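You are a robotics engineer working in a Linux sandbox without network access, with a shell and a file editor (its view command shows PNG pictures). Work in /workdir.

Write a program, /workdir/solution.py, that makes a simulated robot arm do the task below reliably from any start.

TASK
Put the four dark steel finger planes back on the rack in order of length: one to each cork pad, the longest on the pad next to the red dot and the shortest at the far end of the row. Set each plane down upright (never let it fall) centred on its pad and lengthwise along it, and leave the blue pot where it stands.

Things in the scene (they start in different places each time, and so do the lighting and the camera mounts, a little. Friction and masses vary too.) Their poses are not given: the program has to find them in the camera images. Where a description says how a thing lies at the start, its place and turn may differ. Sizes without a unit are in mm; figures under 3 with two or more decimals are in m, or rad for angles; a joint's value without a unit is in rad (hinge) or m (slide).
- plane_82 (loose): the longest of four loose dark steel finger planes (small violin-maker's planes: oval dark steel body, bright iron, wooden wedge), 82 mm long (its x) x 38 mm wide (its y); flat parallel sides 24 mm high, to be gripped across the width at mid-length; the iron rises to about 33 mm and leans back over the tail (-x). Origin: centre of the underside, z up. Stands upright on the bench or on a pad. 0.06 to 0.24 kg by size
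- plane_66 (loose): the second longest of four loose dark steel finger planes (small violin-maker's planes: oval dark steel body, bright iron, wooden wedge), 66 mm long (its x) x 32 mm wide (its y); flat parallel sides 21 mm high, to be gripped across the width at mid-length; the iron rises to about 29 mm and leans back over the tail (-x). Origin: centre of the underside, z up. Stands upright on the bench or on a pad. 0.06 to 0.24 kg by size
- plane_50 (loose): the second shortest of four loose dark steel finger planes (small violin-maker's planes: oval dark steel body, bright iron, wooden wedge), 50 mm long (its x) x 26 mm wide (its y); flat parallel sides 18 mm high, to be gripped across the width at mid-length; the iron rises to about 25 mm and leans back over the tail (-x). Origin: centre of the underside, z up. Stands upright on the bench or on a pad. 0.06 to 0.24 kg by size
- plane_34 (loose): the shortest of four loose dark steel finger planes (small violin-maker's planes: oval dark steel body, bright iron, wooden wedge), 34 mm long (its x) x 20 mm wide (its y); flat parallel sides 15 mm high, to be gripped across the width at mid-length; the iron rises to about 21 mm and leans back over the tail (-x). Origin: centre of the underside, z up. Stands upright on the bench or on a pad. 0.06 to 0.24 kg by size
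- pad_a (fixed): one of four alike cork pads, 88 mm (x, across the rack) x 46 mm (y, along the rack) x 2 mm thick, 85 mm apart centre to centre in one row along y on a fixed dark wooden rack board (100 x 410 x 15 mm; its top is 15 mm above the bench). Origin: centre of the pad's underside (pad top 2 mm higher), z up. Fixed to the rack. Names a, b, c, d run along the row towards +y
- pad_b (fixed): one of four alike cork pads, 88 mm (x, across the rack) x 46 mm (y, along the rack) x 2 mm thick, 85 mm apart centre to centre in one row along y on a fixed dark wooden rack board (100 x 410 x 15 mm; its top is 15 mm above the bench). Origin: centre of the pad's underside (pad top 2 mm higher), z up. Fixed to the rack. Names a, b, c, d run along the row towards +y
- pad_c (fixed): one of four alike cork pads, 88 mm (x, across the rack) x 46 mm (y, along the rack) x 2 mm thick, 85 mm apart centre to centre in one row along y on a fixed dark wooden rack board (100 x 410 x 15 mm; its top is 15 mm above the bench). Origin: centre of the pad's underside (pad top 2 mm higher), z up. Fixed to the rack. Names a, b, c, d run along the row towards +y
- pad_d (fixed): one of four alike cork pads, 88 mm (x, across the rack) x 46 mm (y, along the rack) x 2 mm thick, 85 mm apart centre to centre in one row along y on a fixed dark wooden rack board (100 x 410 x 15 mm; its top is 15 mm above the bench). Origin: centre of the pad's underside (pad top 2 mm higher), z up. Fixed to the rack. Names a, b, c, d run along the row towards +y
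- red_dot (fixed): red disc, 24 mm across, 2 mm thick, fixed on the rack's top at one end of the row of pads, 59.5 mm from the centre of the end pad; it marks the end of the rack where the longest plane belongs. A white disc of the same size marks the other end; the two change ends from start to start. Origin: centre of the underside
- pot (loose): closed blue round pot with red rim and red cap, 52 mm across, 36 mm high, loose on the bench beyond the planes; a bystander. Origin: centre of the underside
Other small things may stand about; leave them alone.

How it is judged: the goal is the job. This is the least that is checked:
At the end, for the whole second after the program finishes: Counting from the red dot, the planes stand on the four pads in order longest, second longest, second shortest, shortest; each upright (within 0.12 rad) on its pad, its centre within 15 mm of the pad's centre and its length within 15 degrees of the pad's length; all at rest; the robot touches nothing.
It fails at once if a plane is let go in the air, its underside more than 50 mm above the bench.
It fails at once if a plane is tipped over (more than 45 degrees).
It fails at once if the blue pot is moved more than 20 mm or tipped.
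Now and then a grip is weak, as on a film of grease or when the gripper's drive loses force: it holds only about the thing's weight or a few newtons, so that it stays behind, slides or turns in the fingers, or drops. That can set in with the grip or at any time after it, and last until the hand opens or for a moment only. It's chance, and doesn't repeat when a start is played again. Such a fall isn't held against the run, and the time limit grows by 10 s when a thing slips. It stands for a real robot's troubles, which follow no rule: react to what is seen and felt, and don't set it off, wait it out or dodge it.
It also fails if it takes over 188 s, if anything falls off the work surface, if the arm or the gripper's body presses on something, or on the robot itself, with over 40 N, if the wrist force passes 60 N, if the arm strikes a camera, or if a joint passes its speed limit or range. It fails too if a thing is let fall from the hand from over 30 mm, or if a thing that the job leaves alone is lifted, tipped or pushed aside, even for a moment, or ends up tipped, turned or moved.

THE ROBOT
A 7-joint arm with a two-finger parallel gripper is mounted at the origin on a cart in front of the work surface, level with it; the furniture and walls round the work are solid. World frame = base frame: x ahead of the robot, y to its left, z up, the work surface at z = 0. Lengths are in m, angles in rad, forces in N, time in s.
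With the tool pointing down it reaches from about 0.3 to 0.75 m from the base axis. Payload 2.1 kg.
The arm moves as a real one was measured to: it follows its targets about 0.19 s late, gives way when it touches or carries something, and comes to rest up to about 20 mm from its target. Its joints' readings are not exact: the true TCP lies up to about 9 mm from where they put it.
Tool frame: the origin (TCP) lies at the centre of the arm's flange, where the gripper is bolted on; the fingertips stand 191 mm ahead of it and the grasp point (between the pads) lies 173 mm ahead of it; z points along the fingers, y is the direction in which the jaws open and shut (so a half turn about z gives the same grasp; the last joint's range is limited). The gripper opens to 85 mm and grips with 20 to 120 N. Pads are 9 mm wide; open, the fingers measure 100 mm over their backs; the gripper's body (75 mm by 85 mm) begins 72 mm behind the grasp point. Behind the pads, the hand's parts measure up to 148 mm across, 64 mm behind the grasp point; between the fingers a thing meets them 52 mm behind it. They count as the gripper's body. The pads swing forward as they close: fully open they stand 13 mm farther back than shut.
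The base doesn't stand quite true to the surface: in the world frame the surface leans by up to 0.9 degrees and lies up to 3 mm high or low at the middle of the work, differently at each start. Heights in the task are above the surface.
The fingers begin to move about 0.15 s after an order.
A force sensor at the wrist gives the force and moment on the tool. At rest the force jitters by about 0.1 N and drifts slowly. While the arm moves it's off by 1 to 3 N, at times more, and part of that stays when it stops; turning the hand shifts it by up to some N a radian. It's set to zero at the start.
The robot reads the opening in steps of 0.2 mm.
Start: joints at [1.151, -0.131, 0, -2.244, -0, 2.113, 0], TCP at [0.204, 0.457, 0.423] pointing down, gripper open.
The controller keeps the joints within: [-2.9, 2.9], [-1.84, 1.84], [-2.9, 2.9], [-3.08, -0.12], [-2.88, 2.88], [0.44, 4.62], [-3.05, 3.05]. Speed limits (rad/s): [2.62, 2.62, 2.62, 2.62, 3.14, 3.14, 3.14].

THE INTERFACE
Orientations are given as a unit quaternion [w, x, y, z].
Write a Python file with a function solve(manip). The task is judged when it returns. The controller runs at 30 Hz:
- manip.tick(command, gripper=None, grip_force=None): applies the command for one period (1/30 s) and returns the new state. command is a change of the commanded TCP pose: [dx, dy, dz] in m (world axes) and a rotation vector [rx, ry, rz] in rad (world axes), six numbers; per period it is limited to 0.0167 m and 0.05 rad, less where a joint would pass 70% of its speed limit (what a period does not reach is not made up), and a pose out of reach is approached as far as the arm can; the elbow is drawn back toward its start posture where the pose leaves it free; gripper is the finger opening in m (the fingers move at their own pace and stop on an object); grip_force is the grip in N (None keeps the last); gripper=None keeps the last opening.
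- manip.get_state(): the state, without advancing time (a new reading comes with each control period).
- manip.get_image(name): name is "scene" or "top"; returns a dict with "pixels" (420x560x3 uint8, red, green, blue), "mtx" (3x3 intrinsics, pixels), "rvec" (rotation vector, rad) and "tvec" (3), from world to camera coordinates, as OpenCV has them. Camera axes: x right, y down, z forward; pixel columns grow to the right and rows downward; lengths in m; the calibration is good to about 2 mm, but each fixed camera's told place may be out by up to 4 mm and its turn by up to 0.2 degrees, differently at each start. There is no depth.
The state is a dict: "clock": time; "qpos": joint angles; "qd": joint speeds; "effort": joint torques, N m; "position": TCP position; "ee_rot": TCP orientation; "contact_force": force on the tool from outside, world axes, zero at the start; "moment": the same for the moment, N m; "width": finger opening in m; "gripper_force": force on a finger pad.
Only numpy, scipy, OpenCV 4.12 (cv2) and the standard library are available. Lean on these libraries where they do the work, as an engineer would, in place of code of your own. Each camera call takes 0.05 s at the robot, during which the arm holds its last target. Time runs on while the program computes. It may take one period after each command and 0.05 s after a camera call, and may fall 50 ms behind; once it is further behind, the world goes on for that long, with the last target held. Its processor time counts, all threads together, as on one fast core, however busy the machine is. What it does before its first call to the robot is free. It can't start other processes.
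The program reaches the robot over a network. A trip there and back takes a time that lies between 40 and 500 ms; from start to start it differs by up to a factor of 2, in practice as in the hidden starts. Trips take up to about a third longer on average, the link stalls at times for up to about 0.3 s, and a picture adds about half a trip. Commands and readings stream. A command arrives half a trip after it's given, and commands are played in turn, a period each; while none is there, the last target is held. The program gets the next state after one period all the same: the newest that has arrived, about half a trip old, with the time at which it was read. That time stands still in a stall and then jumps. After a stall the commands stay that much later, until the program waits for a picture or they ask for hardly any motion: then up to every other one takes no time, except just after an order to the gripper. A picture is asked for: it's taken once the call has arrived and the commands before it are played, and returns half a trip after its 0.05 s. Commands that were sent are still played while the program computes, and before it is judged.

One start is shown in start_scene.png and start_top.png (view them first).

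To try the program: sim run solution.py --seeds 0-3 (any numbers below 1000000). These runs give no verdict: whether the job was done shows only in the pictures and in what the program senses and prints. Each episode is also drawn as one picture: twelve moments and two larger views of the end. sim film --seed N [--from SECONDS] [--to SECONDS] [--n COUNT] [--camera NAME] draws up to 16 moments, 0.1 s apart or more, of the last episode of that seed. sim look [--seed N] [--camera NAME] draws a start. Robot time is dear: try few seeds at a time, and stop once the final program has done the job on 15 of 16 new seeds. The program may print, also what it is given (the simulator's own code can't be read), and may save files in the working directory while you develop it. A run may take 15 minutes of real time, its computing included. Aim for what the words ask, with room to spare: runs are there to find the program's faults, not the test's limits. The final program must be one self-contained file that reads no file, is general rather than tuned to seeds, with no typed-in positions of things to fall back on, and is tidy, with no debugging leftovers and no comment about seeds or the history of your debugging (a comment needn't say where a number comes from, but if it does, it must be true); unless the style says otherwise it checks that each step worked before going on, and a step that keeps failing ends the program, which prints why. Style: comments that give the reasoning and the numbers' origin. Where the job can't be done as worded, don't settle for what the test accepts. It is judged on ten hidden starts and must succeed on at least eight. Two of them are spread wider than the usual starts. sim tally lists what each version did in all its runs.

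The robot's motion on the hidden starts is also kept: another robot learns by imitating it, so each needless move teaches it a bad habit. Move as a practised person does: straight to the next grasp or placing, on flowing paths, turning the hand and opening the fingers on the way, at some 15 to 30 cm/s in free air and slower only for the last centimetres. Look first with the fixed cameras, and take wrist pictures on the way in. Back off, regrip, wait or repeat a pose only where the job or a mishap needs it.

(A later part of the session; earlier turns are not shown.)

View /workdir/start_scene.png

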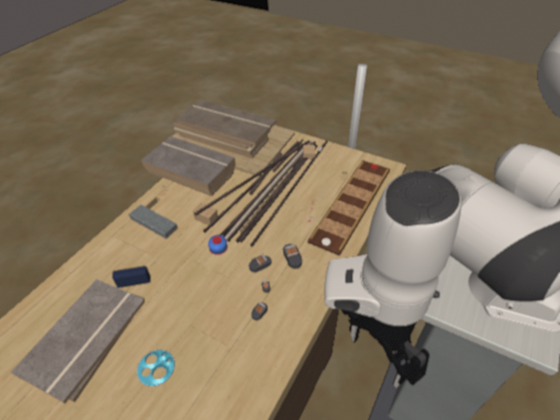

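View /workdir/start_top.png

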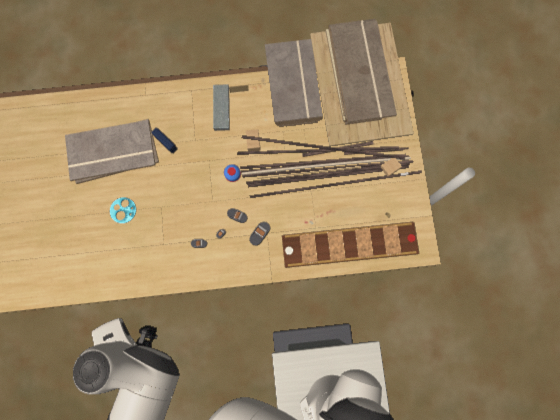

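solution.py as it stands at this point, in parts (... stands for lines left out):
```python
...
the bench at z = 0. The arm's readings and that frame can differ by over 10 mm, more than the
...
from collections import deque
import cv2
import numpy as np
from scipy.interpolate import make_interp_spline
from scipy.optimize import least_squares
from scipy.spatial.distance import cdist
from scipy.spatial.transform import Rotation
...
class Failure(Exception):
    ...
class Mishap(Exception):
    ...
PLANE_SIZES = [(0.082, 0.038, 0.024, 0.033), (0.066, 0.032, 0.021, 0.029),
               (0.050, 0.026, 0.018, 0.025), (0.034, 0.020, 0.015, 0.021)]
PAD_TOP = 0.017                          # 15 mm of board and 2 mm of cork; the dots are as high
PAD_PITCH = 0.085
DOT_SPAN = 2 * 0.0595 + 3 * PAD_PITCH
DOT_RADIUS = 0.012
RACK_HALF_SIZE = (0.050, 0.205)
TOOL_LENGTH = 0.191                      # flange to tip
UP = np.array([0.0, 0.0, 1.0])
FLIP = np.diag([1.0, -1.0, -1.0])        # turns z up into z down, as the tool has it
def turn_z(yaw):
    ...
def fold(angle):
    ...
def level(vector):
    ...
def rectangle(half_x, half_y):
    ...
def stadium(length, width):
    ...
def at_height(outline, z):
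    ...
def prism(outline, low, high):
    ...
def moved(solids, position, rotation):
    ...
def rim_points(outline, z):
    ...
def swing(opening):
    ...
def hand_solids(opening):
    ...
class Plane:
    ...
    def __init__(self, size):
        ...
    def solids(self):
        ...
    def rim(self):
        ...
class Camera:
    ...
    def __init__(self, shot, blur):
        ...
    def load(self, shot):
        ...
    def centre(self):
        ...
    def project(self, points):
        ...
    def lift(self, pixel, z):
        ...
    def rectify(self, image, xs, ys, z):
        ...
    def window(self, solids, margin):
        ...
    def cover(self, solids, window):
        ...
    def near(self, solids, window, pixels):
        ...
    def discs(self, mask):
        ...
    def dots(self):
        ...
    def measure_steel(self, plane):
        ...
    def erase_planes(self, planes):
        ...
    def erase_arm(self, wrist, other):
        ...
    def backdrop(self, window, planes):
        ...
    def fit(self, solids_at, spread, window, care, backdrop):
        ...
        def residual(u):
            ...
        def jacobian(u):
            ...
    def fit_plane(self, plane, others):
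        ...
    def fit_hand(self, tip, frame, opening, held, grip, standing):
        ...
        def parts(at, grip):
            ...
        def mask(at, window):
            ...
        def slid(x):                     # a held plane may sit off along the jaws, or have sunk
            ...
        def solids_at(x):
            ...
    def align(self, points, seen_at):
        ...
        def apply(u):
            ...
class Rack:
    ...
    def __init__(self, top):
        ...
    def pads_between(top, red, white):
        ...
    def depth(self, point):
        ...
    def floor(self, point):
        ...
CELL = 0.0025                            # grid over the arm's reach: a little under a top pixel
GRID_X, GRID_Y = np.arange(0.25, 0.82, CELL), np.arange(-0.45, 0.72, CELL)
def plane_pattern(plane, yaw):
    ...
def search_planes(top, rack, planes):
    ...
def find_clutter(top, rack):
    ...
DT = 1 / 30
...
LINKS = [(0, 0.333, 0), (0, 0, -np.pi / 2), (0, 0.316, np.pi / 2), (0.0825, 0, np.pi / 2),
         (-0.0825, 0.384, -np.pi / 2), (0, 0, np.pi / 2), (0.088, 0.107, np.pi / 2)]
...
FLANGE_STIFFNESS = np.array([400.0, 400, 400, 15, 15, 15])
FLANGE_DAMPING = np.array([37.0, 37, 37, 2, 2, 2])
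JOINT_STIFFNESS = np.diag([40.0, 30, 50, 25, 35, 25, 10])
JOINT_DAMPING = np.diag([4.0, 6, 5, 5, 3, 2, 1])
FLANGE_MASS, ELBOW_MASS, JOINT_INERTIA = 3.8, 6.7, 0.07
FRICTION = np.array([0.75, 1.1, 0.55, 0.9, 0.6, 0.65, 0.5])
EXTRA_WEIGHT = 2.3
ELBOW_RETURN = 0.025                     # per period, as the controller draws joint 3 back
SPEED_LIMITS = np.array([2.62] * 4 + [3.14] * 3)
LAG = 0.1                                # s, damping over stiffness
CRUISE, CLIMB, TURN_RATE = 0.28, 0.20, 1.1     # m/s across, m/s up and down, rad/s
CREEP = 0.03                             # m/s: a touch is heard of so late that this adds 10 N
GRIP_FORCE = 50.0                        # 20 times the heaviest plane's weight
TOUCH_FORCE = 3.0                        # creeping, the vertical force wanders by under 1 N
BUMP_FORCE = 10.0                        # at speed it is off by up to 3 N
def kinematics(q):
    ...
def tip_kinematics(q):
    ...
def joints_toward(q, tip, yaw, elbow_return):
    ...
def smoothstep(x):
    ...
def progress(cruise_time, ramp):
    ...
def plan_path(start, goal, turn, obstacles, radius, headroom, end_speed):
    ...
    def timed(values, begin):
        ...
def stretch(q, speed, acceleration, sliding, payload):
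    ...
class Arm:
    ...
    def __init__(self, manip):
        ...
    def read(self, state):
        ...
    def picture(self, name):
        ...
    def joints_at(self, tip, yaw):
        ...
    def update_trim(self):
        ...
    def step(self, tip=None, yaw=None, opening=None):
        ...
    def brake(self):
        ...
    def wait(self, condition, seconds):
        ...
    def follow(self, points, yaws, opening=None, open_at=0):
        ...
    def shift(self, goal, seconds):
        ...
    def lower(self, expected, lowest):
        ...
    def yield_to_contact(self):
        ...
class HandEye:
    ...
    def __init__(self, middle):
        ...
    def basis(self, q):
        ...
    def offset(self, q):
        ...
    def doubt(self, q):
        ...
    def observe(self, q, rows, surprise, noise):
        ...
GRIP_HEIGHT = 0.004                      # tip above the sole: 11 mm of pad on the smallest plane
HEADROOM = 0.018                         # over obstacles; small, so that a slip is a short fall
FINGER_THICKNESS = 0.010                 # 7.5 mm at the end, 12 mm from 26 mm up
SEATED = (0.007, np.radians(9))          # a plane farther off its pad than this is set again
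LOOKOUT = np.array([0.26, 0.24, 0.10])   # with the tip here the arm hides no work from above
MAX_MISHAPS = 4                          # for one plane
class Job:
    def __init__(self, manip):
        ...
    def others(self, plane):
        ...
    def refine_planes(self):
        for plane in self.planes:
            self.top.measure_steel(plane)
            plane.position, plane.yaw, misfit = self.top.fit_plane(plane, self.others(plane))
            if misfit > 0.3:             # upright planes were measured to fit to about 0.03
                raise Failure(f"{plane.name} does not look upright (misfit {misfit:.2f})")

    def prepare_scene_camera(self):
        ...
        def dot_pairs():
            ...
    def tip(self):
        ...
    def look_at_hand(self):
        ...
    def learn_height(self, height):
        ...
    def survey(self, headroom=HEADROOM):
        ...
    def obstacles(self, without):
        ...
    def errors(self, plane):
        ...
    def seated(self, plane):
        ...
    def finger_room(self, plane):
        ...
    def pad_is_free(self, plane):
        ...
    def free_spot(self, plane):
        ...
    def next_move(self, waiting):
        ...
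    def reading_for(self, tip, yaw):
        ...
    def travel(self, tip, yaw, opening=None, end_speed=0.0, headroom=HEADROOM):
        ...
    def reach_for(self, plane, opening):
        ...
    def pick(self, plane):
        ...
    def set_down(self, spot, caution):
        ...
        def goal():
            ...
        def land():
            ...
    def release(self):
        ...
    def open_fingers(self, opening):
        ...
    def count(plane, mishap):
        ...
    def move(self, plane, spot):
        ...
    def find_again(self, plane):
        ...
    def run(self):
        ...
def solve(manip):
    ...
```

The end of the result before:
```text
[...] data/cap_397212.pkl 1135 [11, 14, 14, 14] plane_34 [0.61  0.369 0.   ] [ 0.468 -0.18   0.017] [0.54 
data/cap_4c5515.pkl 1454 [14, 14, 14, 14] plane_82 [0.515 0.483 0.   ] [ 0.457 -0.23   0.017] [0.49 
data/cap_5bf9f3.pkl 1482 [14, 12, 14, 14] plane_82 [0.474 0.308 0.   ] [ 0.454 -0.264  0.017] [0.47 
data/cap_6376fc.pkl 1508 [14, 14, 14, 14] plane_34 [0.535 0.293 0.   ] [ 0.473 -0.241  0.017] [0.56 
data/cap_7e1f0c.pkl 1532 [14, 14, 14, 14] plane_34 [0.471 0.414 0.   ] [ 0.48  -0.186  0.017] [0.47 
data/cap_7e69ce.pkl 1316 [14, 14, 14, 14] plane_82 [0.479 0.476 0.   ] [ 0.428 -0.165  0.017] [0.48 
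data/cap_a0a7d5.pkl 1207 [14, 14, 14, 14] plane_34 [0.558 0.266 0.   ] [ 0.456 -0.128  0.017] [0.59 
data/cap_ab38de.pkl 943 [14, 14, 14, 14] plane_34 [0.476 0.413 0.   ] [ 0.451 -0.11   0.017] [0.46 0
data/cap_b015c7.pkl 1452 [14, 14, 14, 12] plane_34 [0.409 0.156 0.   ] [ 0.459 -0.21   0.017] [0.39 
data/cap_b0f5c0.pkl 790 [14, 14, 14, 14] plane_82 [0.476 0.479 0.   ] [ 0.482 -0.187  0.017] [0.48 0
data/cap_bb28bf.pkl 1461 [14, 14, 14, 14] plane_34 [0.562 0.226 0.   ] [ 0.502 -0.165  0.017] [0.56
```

```bash
cd /workdir; sed -i 's/if misfit > 0.3:             # upright planes were measured to fit to about 0.03/if misfit > 0.5:             # measured on upright planes: 0.03, in glare up to 0.3/' solution.py
cat > dev2.py <<'E'
exec(open('/workdir/dev.py').read())
_solve=solve
class Faulty:
    def __init__(s,m):s.m=m;s.n=0;s.was=False;s.k=None
    def __getattr__(s,a):return getattr(s.m,a)
    def tick(s,c,gripper=None,grip_force=None):
        j=G.get('job');held=bool(j and j.held)
        if held and not s.was:s.n+=1;s.armed=True
        s.was=held
        if held and s.armed:
            d=j.rack.depth(j.arm.reference)
            if s.n==1 or s.n==3 and d>-.02 or s.n==5 and d>.02:s.armed=False;s.k=0;s.w=j.held.width;print('FAULT',s.n)
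        if s.k is not None:
            if s.k==0:gripper=s.w+.006
            if s.k==(14 if s.n==1 else 9):gripper=0.;s.k=None
            else:s.k+=1
        return s.m.tick(c,gripper=gripper,grip_force=grip_force)
def solve(m):_solve(Faulty(m))
E
sim run dev.py --seeds 115,118,129 | grep -v ' obs \[.*True'; sim run dev2.py --seeds 6 | grep -v ' obs \[.*True'
```

```text
seed 115: ran (38.91 s, 0.61 s of it while the program computed)
  peaks (forces smoothed over 0.04 s; joint_speed as a share of its limit): {'wrist_N': 12.24, 'joint_speed': 0.5}
  printed:
      0.7 init cpu 1.76 delay 9 room [14. 14. 14. 14.]
      4.1   hand shift [-9.  -1.7] sd [0.3 0.2] misfit 0.015 cpu 0.040 v [-3.1  7.8  2.4]
      5.7 lower True track [ 1.  -0.1  0. ] trim [0.  0.6 0. ] w 48.0 F 5.0  
      7.1   hand shift [-0.8  0.6] sd [0.3 0.2] misfit 0.020 cpu 0.040 v [-3.7 -3.2  3. ]
      7.3 pick None track [ 0.5  0.  -0.5] trim [-1.5 -0.2  2.3] w 17.5 F 1.4 [ 0.3 -0.  -3.4] plane_34
     11.1   hand shift [-1.  4.] sd [0.8 1.1] misfit 0.046 cpu 0.044 v [7.  8.7 1.7]
     12.2 lower True track [ 0.9 -1.1  0. ] trim [-0.2  0.2  0. ] w 16.9 F 3.5  
     12.7   hand shift [-0.3  0.8] sd [0.8 1.4] misfit 0.047 cpu 0.062 v [-3.5  3.4 -6.9]
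     12.7 release True track [ 1.6 -1.3 -0.6] trim [-0.4  0.3  0. ] w 34.1 F -0.2 [-0.1 -0.  -3.4] 
     15.7 lower False track [-0.2  0.2  6.2] trim [-0.  -0.8  0. ] w 54.1 F 0.4  
     16.3   hand shift [-0.3 -0.2] sd [0.3 0.4] misfit 0.052 cpu 0.048 v [-0.3 -1.  -0.4]
     16.4 pick None track [ 0.2  0.1 -1.4] trim [-0.  -0.8  0.3] w 24.6 F 15.7 [ 0.2 -0.  -2.5] plane_50
     19.2 lower True track [ 1.6 -1.3  0. ] trim [-0.5  0.8  0. ] w 23.3 F 2.8  
     19.7   hand shift [-0.7  1.2] sd [0.7 0.9] misfit 0.030 cpu 0.056 v [-2.7  0.9 -7.2]
     19.7 release True track [ 1.9 -1.3 -0.7] trim [-0.9  1.1  0. ] w 36.7 F 0.2 [ 0.4 -0.  -2.5] 
     23.3 lower False track [-0.  -0.1  5.8] trim [ 0.3 -1.   0. ] w 59.9 F -0.6  
     24.0   hand shift [ 0.6 -1. ] sd [0.2 0.3] misfit 0.043 cpu 0.056 v [-0.1 -0.2 -0.8]
     24.2 pick None track [ 1.8 -0.7 -0.9] trim [ 0.  -0.8  0.4] w 29.6 F -0.4 [-2.3 -0.  -3.2] plane_66
     27.4 lower True track [ 2.1 -0.8  0. ] trim [-0.9  1.3  0. ] w 29.6 F 3.0  
     27.9   hand shift [ 0.7 -0.4] sd [0.7 0.8] misfit 0.030 cpu 0.060 v [-4.6  1.6 -8.9]
     28.0 release True track [ 2.1 -0.6 -0.9] trim [-1.3  1.4  0. ] w 44.2 F 0.2 [-2.7 -0.  -3.2] 
     30.9 lower False track [-1.   0.6  6.6] trim [ 0.4 -0.6  0. ] w 66.0 F -0.3  
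     31.5   hand shift [-0.3 -0.1] sd [0.3 0.3] misfit 0.051 cpu 0.028 v [ 0.  -0.1  0.1]
     31.6 pick None track [ 0.1  0.5 -1.2] trim [ 0.4 -0.6  0. ] w 36.7 F 21.2 [ 0.7 -0.  -2.7] plane_82
     34.2 lower True track [ 0.5 -0.6  0. ] trim [-0.   0.3  0. ] w 35.6 F 2.5  
     34.7   hand shift [-0.7  1.9] sd [0.7 0.9] misfit 0.026 cpu 0.064 v [-3.7  0.4 -7.5]
     34.8 release True track [ 0.9 -0.6 -0.7] trim [-0.   0.3  0. ] w 50.3 F 0.5 [ 0.1 -0.  -2.7] 
     37.4 survey [array([ 0.5,  0.2, -0.1]), array([2.4, 0.3, 0. ]), array([ 1.8, -0. , -0.3]), array([1.4, 0. , 1.2])]
    plane_82 is on its pad, off by 0.6 mm and 0.1 degrees
    plane_66 is on its pad, off by 2.4 mm and 0.0 degrees
    plane_50 is on its pad, off by 1.8 mm and 0.3 degrees
    plane_34 is on its pad, off by 1.4 mm and 1.2 degrees
    log 0a160d
seed 118: ran (35.28 s, 0.42 s of it while the program computed)
  peaks (forces smoothed over 0.04 s; joint_speed as a share of its limit): {'wrist_N': 13.55, 'joint_speed': 0.32}
  printed:
      0.6 init cpu 0.56 delay 8 room [14. 14. 14. 14.]
      3.0   hand shift [-6.6  4.2] sd [0.3 0.3] misfit 0.055 cpu 0.036 v [4.1 6.2 4.6]
      4.5 lower True track [-0.6  0.5  0. ] trim [-1.   0.5  0. ] w 48.0 F 7.8  
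      5.5   hand shift [-1.   1.5] sd [0.3 0.3] misfit 0.042 cpu 0.032 v [ 2.9 -4.1  0.9]
      5.7 pick None track [ 1.1  0.8 -2.5] trim [-1.  -0.2  1.5] w 17.7 F 4.5 [-1.8 -0.  -1.4] plane_34
      8.6   hand shift [ 1.  -2.9] sd [0.4 0.7] misfit 0.058 cpu 0.059 v [ 7.1 14.4 -0.2]
      9.8 lower True track [ 1.2 -1.   0. ] trim [-0.4  0.1  0. ] w 17.1 F 7.9  
     10.2   hand shift [-1.4  0.4] sd [0.5 0.8] misfit 0.059 cpu 0.048 v [-4.3 -0.3 -7.6]
     10.3 release True track [ 1.5 -1.4 -0.6] trim [-0.8  0.5  0. ] w 36.5 F 0.2 [-0.9 -0.  -1.4] 
     14.1 lower False track [-0.2  0.5  5.5] trim [ 0.9 -1.3  0. ] w 54.1 F -0.3  
     14.7   hand shift [0.6 0.6] sd [0.4 0.3] misfit 0.029 cpu 0.038 v [-0.5  0.7 -1.4]
     14.9 pick None track [ 2.  -0.7 -1.5] trim [-0.  -0.8  1.1] w 23.4 F 0.8 [-1.3  0.  -2.5] plane_50
     18.2 lower True track [ 1.4 -1.   0. ] trim [-0.6  1.1  0. ] w 23.4 F 4.0  
     18.6   hand shift [-0.6  0.1] sd [0.5 0.7] misfit 0.052 cpu 0.051 v [-3.   0.9 -6.5]
     18.7 release True track [ 1.2 -0.5 -0.8] trim [-0.6  1.1  0. ] w 39.3 F 0.2 [-0.5  0.  -2.5] 
     21.6 lower False track [0.2 0.5 6. ] trim [ 0.  -0.2  0. ] w 59.9 F -0.5  
     22.3   hand shift [-0.9 -1.2] sd [0.3 0.3] misfit 0.045 cpu 0.028 v [ 1.  -0.9  0.1]
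     22.5 pick None track [ 1.1  1.1 -0.2] trim [-0.1 -0.4  0. ] w 29.6 F 0.8 [-1.  -0.  -3.9] plane_66
     25.2 lower True track [ 2.1 -0.6  0. ] trim [-1.2  0.6  0. ] w 29.6 F 3.5  
     25.8   hand shift [-0.4  0.4] sd [0.5 0.6] misfit 0.032 cpu 0.044 v [-3.9  0.1 -6.4]
     25.9 release True track [ 1.5 -0.5 -0.9] trim [-1.4  0.7  0. ] w 46.7 F 0.1 [-0.9 -0.  -3.9] 
     28.1 lower False track [0.2 0.6 7. ] trim [-0.1  0.   0. ] w 66.0 F 0.0  
     28.6   hand shift [-0.6 -0.8] sd [0.3 0.4] misfit 0.043 cpu 0.044 v [0.6 0.1 0.2]
     28.8 pick None track [ 0.7  1.1 -0.9] trim [-0.1  0.   0. ] w 36.7 F 25.8 [-0.6 -0.  -3. ] plane_82
     30.6 lower True track [ 1.4 -1.4  0. ] trim [-0.7  0.8  0. ] w 35.6 F 3.4  
     31.0   hand shift [-0.2  0.7] sd [0.5 0.6] misfit 0.026 cpu 0.064 v [-3.8 -0.7 -6.9]
     31.1 release True track [ 0.9 -1.5 -0.9] trim [-1.   1.3  0. ] w 50.4 F 0.1 [-1.3 -0.  -3. ] 
     33.6 survey [array([ 1.9, -1.9,  0. ]), array([ 2.6, -0.9, -0.2]), array([ 3.1, -0.9, -1.3]), array([1.4, 0.1, 2.8])]
    plane_82 is on its pad, off by 2.7 mm and 0.0 degrees
    plane_66 is on its pad, off by 2.8 mm and 0.2 degrees
    plane_50 is on its pad, off by 3.2 mm and 1.3 degrees
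    plane_34 is on its pad, off by 1.4 mm and 2.8 degrees
    log 5b4217
seed 129: ran (39.38 s, 0.57 s of it while the program computed)
  peaks (forces smoothed over 0.04 s; joint_speed as a share of its limit): {'wrist_N': 15.71, 'joint_speed': 0.46}
  printed:
      0.6 init cpu 1.07 delay 10 room [ 9.1 14.  14.  14. ]
      3.1   hand shift [-6.7 -0.3] sd [0.5 0.6] misfit 0.033 cpu 0.048 v [-0.4  5.5  0.6]
      4.7 lower True track [ 1.3 -0.5  0. ] trim [0. 0. 0.] w 59.9 F 9.3  
      5.6   hand shift [-0. -0.] sd [0.5 0.6] misfit 0.047 cpu 0.024 v [-8.6  0.7  0.5]
      5.8 pick None track [-0.3  0.6 -1.5] trim [-1.3 -0.2  0.8] w 30.7 F 23.4 [-0.2 -0.  -2.5] plane_66
      8.2   hand shift [1.8 1.5] sd [0.5 0.9] misfit 0.011 cpu 0.072 v [3.7 8.2 0.4]
      9.4 lower True track [ 1.5 -0.7  0. ] trim [-0.4  0.2  0. ] w 29.6 F 5.0  
      9.8   hand shift [-0.8  2.6] sd [0.4 0.8] misfit 0.011 cpu 0.060 v [-0.1  0.4  0.1]
      9.9 release True track [ 1.7 -1.  -0.8] trim [-0.7  0.4  0. ] w 44.2 F 0.3 [-0.6 -0.  -2.5] 
     13.4 lower False track [0.6 0.4 5.4] trim [-1.   0.3  0. ] w 58.0 F 0.3  
     13.9   hand shift [-2.1  1.7] sd [0.2 0.3] misfit 0.050 cpu 0.040 v [0.5 0.7 0.4]
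     14.0 pick None track [ 0.4  1.2 -1.3] trim [-1.   0.3  0. ] w 37.3 F 21.8 [ 2.5  0.  -2.5] plane_82
     17.7 lower True track [-0.9 -0.8  0. ] trim [0.3 0.2 0. ] w 35.8 F 3.6  
     18.1   hand shift [0.5 0.3] sd [0.6 1.1] misfit 0.017 cpu 0.068 v [-2.1  3.3 -7.3]
     18.2 release True track [ 0.8 -1.  -0.7] trim [0.3 0.2 0. ] w 51.6 F 0.4 [ 1.2  0.  -2.5] 
     21.9 lower False track [0.1 0.2 4.7] trim [-0.  0.  0.] w 54.1 F -0.1  
     22.4   hand shift [-0.8  0.8] sd [0.2 0.3] misfit 0.062 cpu 0.028 v [ 0.7 -0.3 -0.7]
     22.6 pick None track [ 1.8  1.2 -0.3] trim [-0.  0.  0.] w 23.4 F -0.2 [-1.2 -0.  -3.5] plane_50
    plane_50: it is no longer in the fingers
     25.2 lower False track [0.6 0.7 5.1] trim [-0.2  0.1  0.2] w 54.1 F -0.0  
     25.6   hand shift [-0.  0.] sd [0.3 0.3] misfit 0.051 cpu 0.036 v [0.5 1.  0.3]
     25.8 pick None track [ 0.9  1.2 -0.4] trim [-0.2  0.1  0.2] w 23.4 F 0.9 [-0.6 -0.  -3.5] plane_50
     28.8 lower True track [ 1.8 -1.1  0. ] trim [-0.5  0.4  0. ] w 23.4 F 3.7  
     29.2   hand shift [-0.5  0.2] sd [0.6 0.9] misfit 0.023 cpu 0.068 v [-4.2  1.2 -6.5]
     29.3 release True track [ 1.5 -1.  -0.7] trim [-0.9  0.7  0. ] w 39.3 F -0.1 [-0.4 -0.  -3.5] 
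     31.9 lower False track [-0.   0.5  5.5] trim [-0.  0.  0.] w 48.0 F 0.6  
     32.4   hand shift [-0.5  0.5] sd [0.2 0.3] misfit 0.044 cpu 0.020 v [0.9 0.3 0.6]
     32.6 pick None track [ 0.8  0.8 -1. ] trim [-0.  0.  0.] w 18.6 F 14.4 [-0.4 -0.  -2.8] plane_34
     35.0 lower True track [ 1.  -1.1  0. ] trim [-0.2  0.1  0. ] w 17.2 F 4.1  
     35.4   hand shift [-0.7  0.9] sd [0.5 0.7] misfit 0.023 cpu 0.068 v [-2.9  0.8 -5.2]
     35.5 release True track [ 0.7 -0.9 -0.6] trim [-0.2  0.1  0. ] w 30.5 F 0.2 [-0.6 -0.  -2.8] 
     37.9 survey [array([ 0.5, -0.2,  1.2]), array([ 3. ,  1.5, -0.3]), array([ 2. , -0.6,  0.4]), array([ 0.7, -1.3,  1.1])]
    plane_82 is on its pad, off by 0.5 mm and 1.2 degrees
    plane_66 is on its pad, off by 3.3 mm and 0.3 degrees
    plane_50 is on its pad, off by 2.1 mm and 0.4 degrees
    plane_34 is on its pad, off by 1.5 mm and 1.1 degrees
    log e3583c
seed 115 drawn, picture: /workdir/pics/film_24_115.png
seed 118 drawn, picture: /workdir/pics/film_24_118.png
seed 129 drawn, picture: /workdir/pics/film_24_129.png
3 run
seed 6: ran (51.48 s, 0.66 s of it while the program computed)
  peaks (forces smoothed over 0.04 s; joint_speed as a share of its limit): {'wrist_N': 10.91, 'joint_speed': 0.53}
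  printed:
      0.5 init cpu 0.77 delay 7 room [14. 14. 14. 14.]
      2.8   hand shift [-11.1   3.4] sd [0.3 0.3] misfit 0.027 cpu 0.027 v [-2.1  7.1  4.2]
      4.2 lower True track [0.3 0.5 0. ] trim [-0.6  0.4  0. ] w 66.0 F 8.6  
      5.4   hand shift [0.9 2.2] sd [0.2 0.2] misfit 0.020 cpu 0.024 v [-9.7 -8.2  4. ]
      5.6 pick None track [-0.2 -1.3 -0.9] trim [-1.4 -0.9  1.2] w 35.8 F -2.0 [-0.   0.  -3.1] plane_82
    FAULT 1
    plane_82: it is no longer in the fingers
      8.8 lower False track [ 0.4 -0.1  4.3] trim [-0.   0.   0.1] w 66.0 F 0.4  
      9.2   hand shift [ 0.  -0.3] sd [0.3 0.2] misfit 0.021 cpu 0.028 v [0.8 2.3 1.8]
      9.3 pick None track [ 1.3  0.6 -0.4] trim [-0.   0.   0.1] w 35.8 F -1.9 [-1.4 -0.  -3.6] plane_82
     12.9   hand shift [0.4 5.2] sd [0.5 1.2] misfit 0.021 cpu 0.031 v [ 3.5  7.  -1.9]
     13.8 lower True track [ 1.4 -0.2  0. ] trim [-0.2  0.   0. ] w 35.2 F 3.4  
     14.1   hand shift [ 0.2 -0.2] sd [0.4 1.1] misfit 0.020 cpu 0.024 v [-0.5  0.   0.7]
     14.2 release True track [ 1.2 -0.5 -1. ] trim [-0.2  0.   0. ] w 49.8 F 0.3 [-1.8 -0.  -3.6] 
     17.7 lower False track [-0.2  0.6  6.3] trim [ 0.5 -1.8  0. ] w 59.9 F -0.6  
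     18.2   hand shift [ 0.4 -1.5] sd [0.2 0.3] misfit 0.053 cpu 0.028 v [ 1.8 -2.4 -1.5]
     18.5 pick None track [ 1.4 -0.9 -1.7] trim [-0.2 -1.2  1. ] w 30.7 F 21.0 [ 0.8  0.  -2.4] plane_66
    FAULT 3
    plane_66: it is no longer in the fingers
     23.1 survey [array([ 2.1, -2.7, -0.1]), array([ 27.8, 221.5,  38. ]), array([ 91.9, 412.8, -34.7]), array([ 73.4, 205.1, -47.6])]
     25.1 lower False track [ 0.7 -0.1  5.2] trim [-0.  0.  0.] w 59.9 F 0.2  
     25.5   hand shift [-0.4 -1.8] sd [0.5 0.6] misfit 0.076 cpu 0.036 v [ 0.7 -0.1  0.5]
     25.7 pick None track [ 1.4 -0.3 -1.2] trim [-0.  0.  0.] w 30.7 F 12.5 [-0.4  0.  -2.8] plane_66
     27.8 lower True track [ 0.7 -1.1  0. ] trim [-0.1  1.4  0. ] w 29.4 F 5.7  
     28.2   hand shift [-0.3 -0.9] sd [0.6 1.1] misfit 0.033 cpu 0.040 v [-7.1  1.6 -7.3]
     28.3 release True track [ 1.4 -0.2 -0.9] trim [-0.1  1.4  0. ] w 45.3 F 0.4 [-0.1  0.  -2.8] 
     31.5 lower False track [0.8 0.3 4.3] trim [-0.  0.  0.] w 54.1 F 0.1  
     31.9   hand shift [0.6 0.2] sd [0.2 0.3] misfit 0.041 cpu 0.032 v [0.7 0.2 0.3]
     32.1 pick None track [ 0.5  0.7 -1.3] trim [-0.  0.  0.] w 24.6 F 15.0 [-0.2 -0.  -2.7] plane_50
    FAULT 5
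    plane_50: it is no longer in the fingers
     37.2 survey [array([ 2.1, -2.7, -0.2]), array([ 1.5, -0.8, -0.3]), array([22.6, 82.4, -8.4]), array([ 73.4, 205.1, -48.2])]
     39.4 lower False track [ 1.2 -0.7  4.6] trim [-0.2  0.1  0. ] w 54.1 F 0.2  
     39.8   hand shift [ 0.1 -2.3] sd [0.4 0.7] misfit 0.087 cpu 0.028 v [0.3 4.6 0.8]
     40.0 pick None track [ 1.4  0.1 -1.1] trim [-0.4  0.3  0. ] w 24.6 F 17.5 [-1.4  0.  -2.9] plane_50
     41.6 lower True track [ 0.9 -0.2  0. ] trim [-0.6  0.1  0. ] w 23.1 F 5.0  
     42.0   hand shift [ 0.4 -1. ] sd [0.6 0.9] misfit 0.037 cpu 0.024 v [-6.4  0.8 -6.8]
     42.1 release True track [ 0.6 -0.1 -0.9] trim [-0.6  0.1  0. ] w 39.1 F 0.5 [-1.6  0.  -2.9] 
     44.5 lower False track [-0.7  1.3  6.7] trim [ 0.4 -1.3  0. ] w 48.0 F 0.0  
     45.1   hand shift [ 0.6 -0.7] sd [0.2 0.3] misfit 0.051 cpu 0.020 v [ 0.  -0.9 -0.2]
     45.3 pick None track [ 0.7  0.1 -1.1] trim [ 0.4 -1.3  0.2] w 17.2 F 0.6 [-0.5 -0.  -2.9] plane_34
     47.3 lower True track [0.9 0.  0. ] trim [ 0.  -0.1  0. ] w 17.2 F 4.6  
     47.7   hand shift [ 0.3 -1.7] sd [0.5 0.7] misfit 0.045 cpu 0.040 v [-3.5 -0.8 -6.8]
     47.7 release True track [ 0.7 -0.  -0.6] trim [ 0.  -0.1  0. ] w 30.7 F -0.1 [-0.7 -0.  -2.9] 
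     50.0 survey [array([ 2.1, -2.7, -0.2]), array([ 1.5, -0.7, -0.4]), array([ 1. , -0.1,  1. ]), array([ 0.6, -0.6,  6.2])]
    plane_82 is on its pad, off by 3.4 mm and 0.2 degrees
    plane_66 is on its pad, off by 1.7 mm and 0.4 degrees
    plane_50 is on its pad, off by 1.0 mm and 1.0 degrees
    plane_34 is on its pad, off by 0.8 mm and 6.2 degrees
    log b0f5c0
seed 6 drawn, picture: /workdir/pics/film_25_6.png
1 run
```

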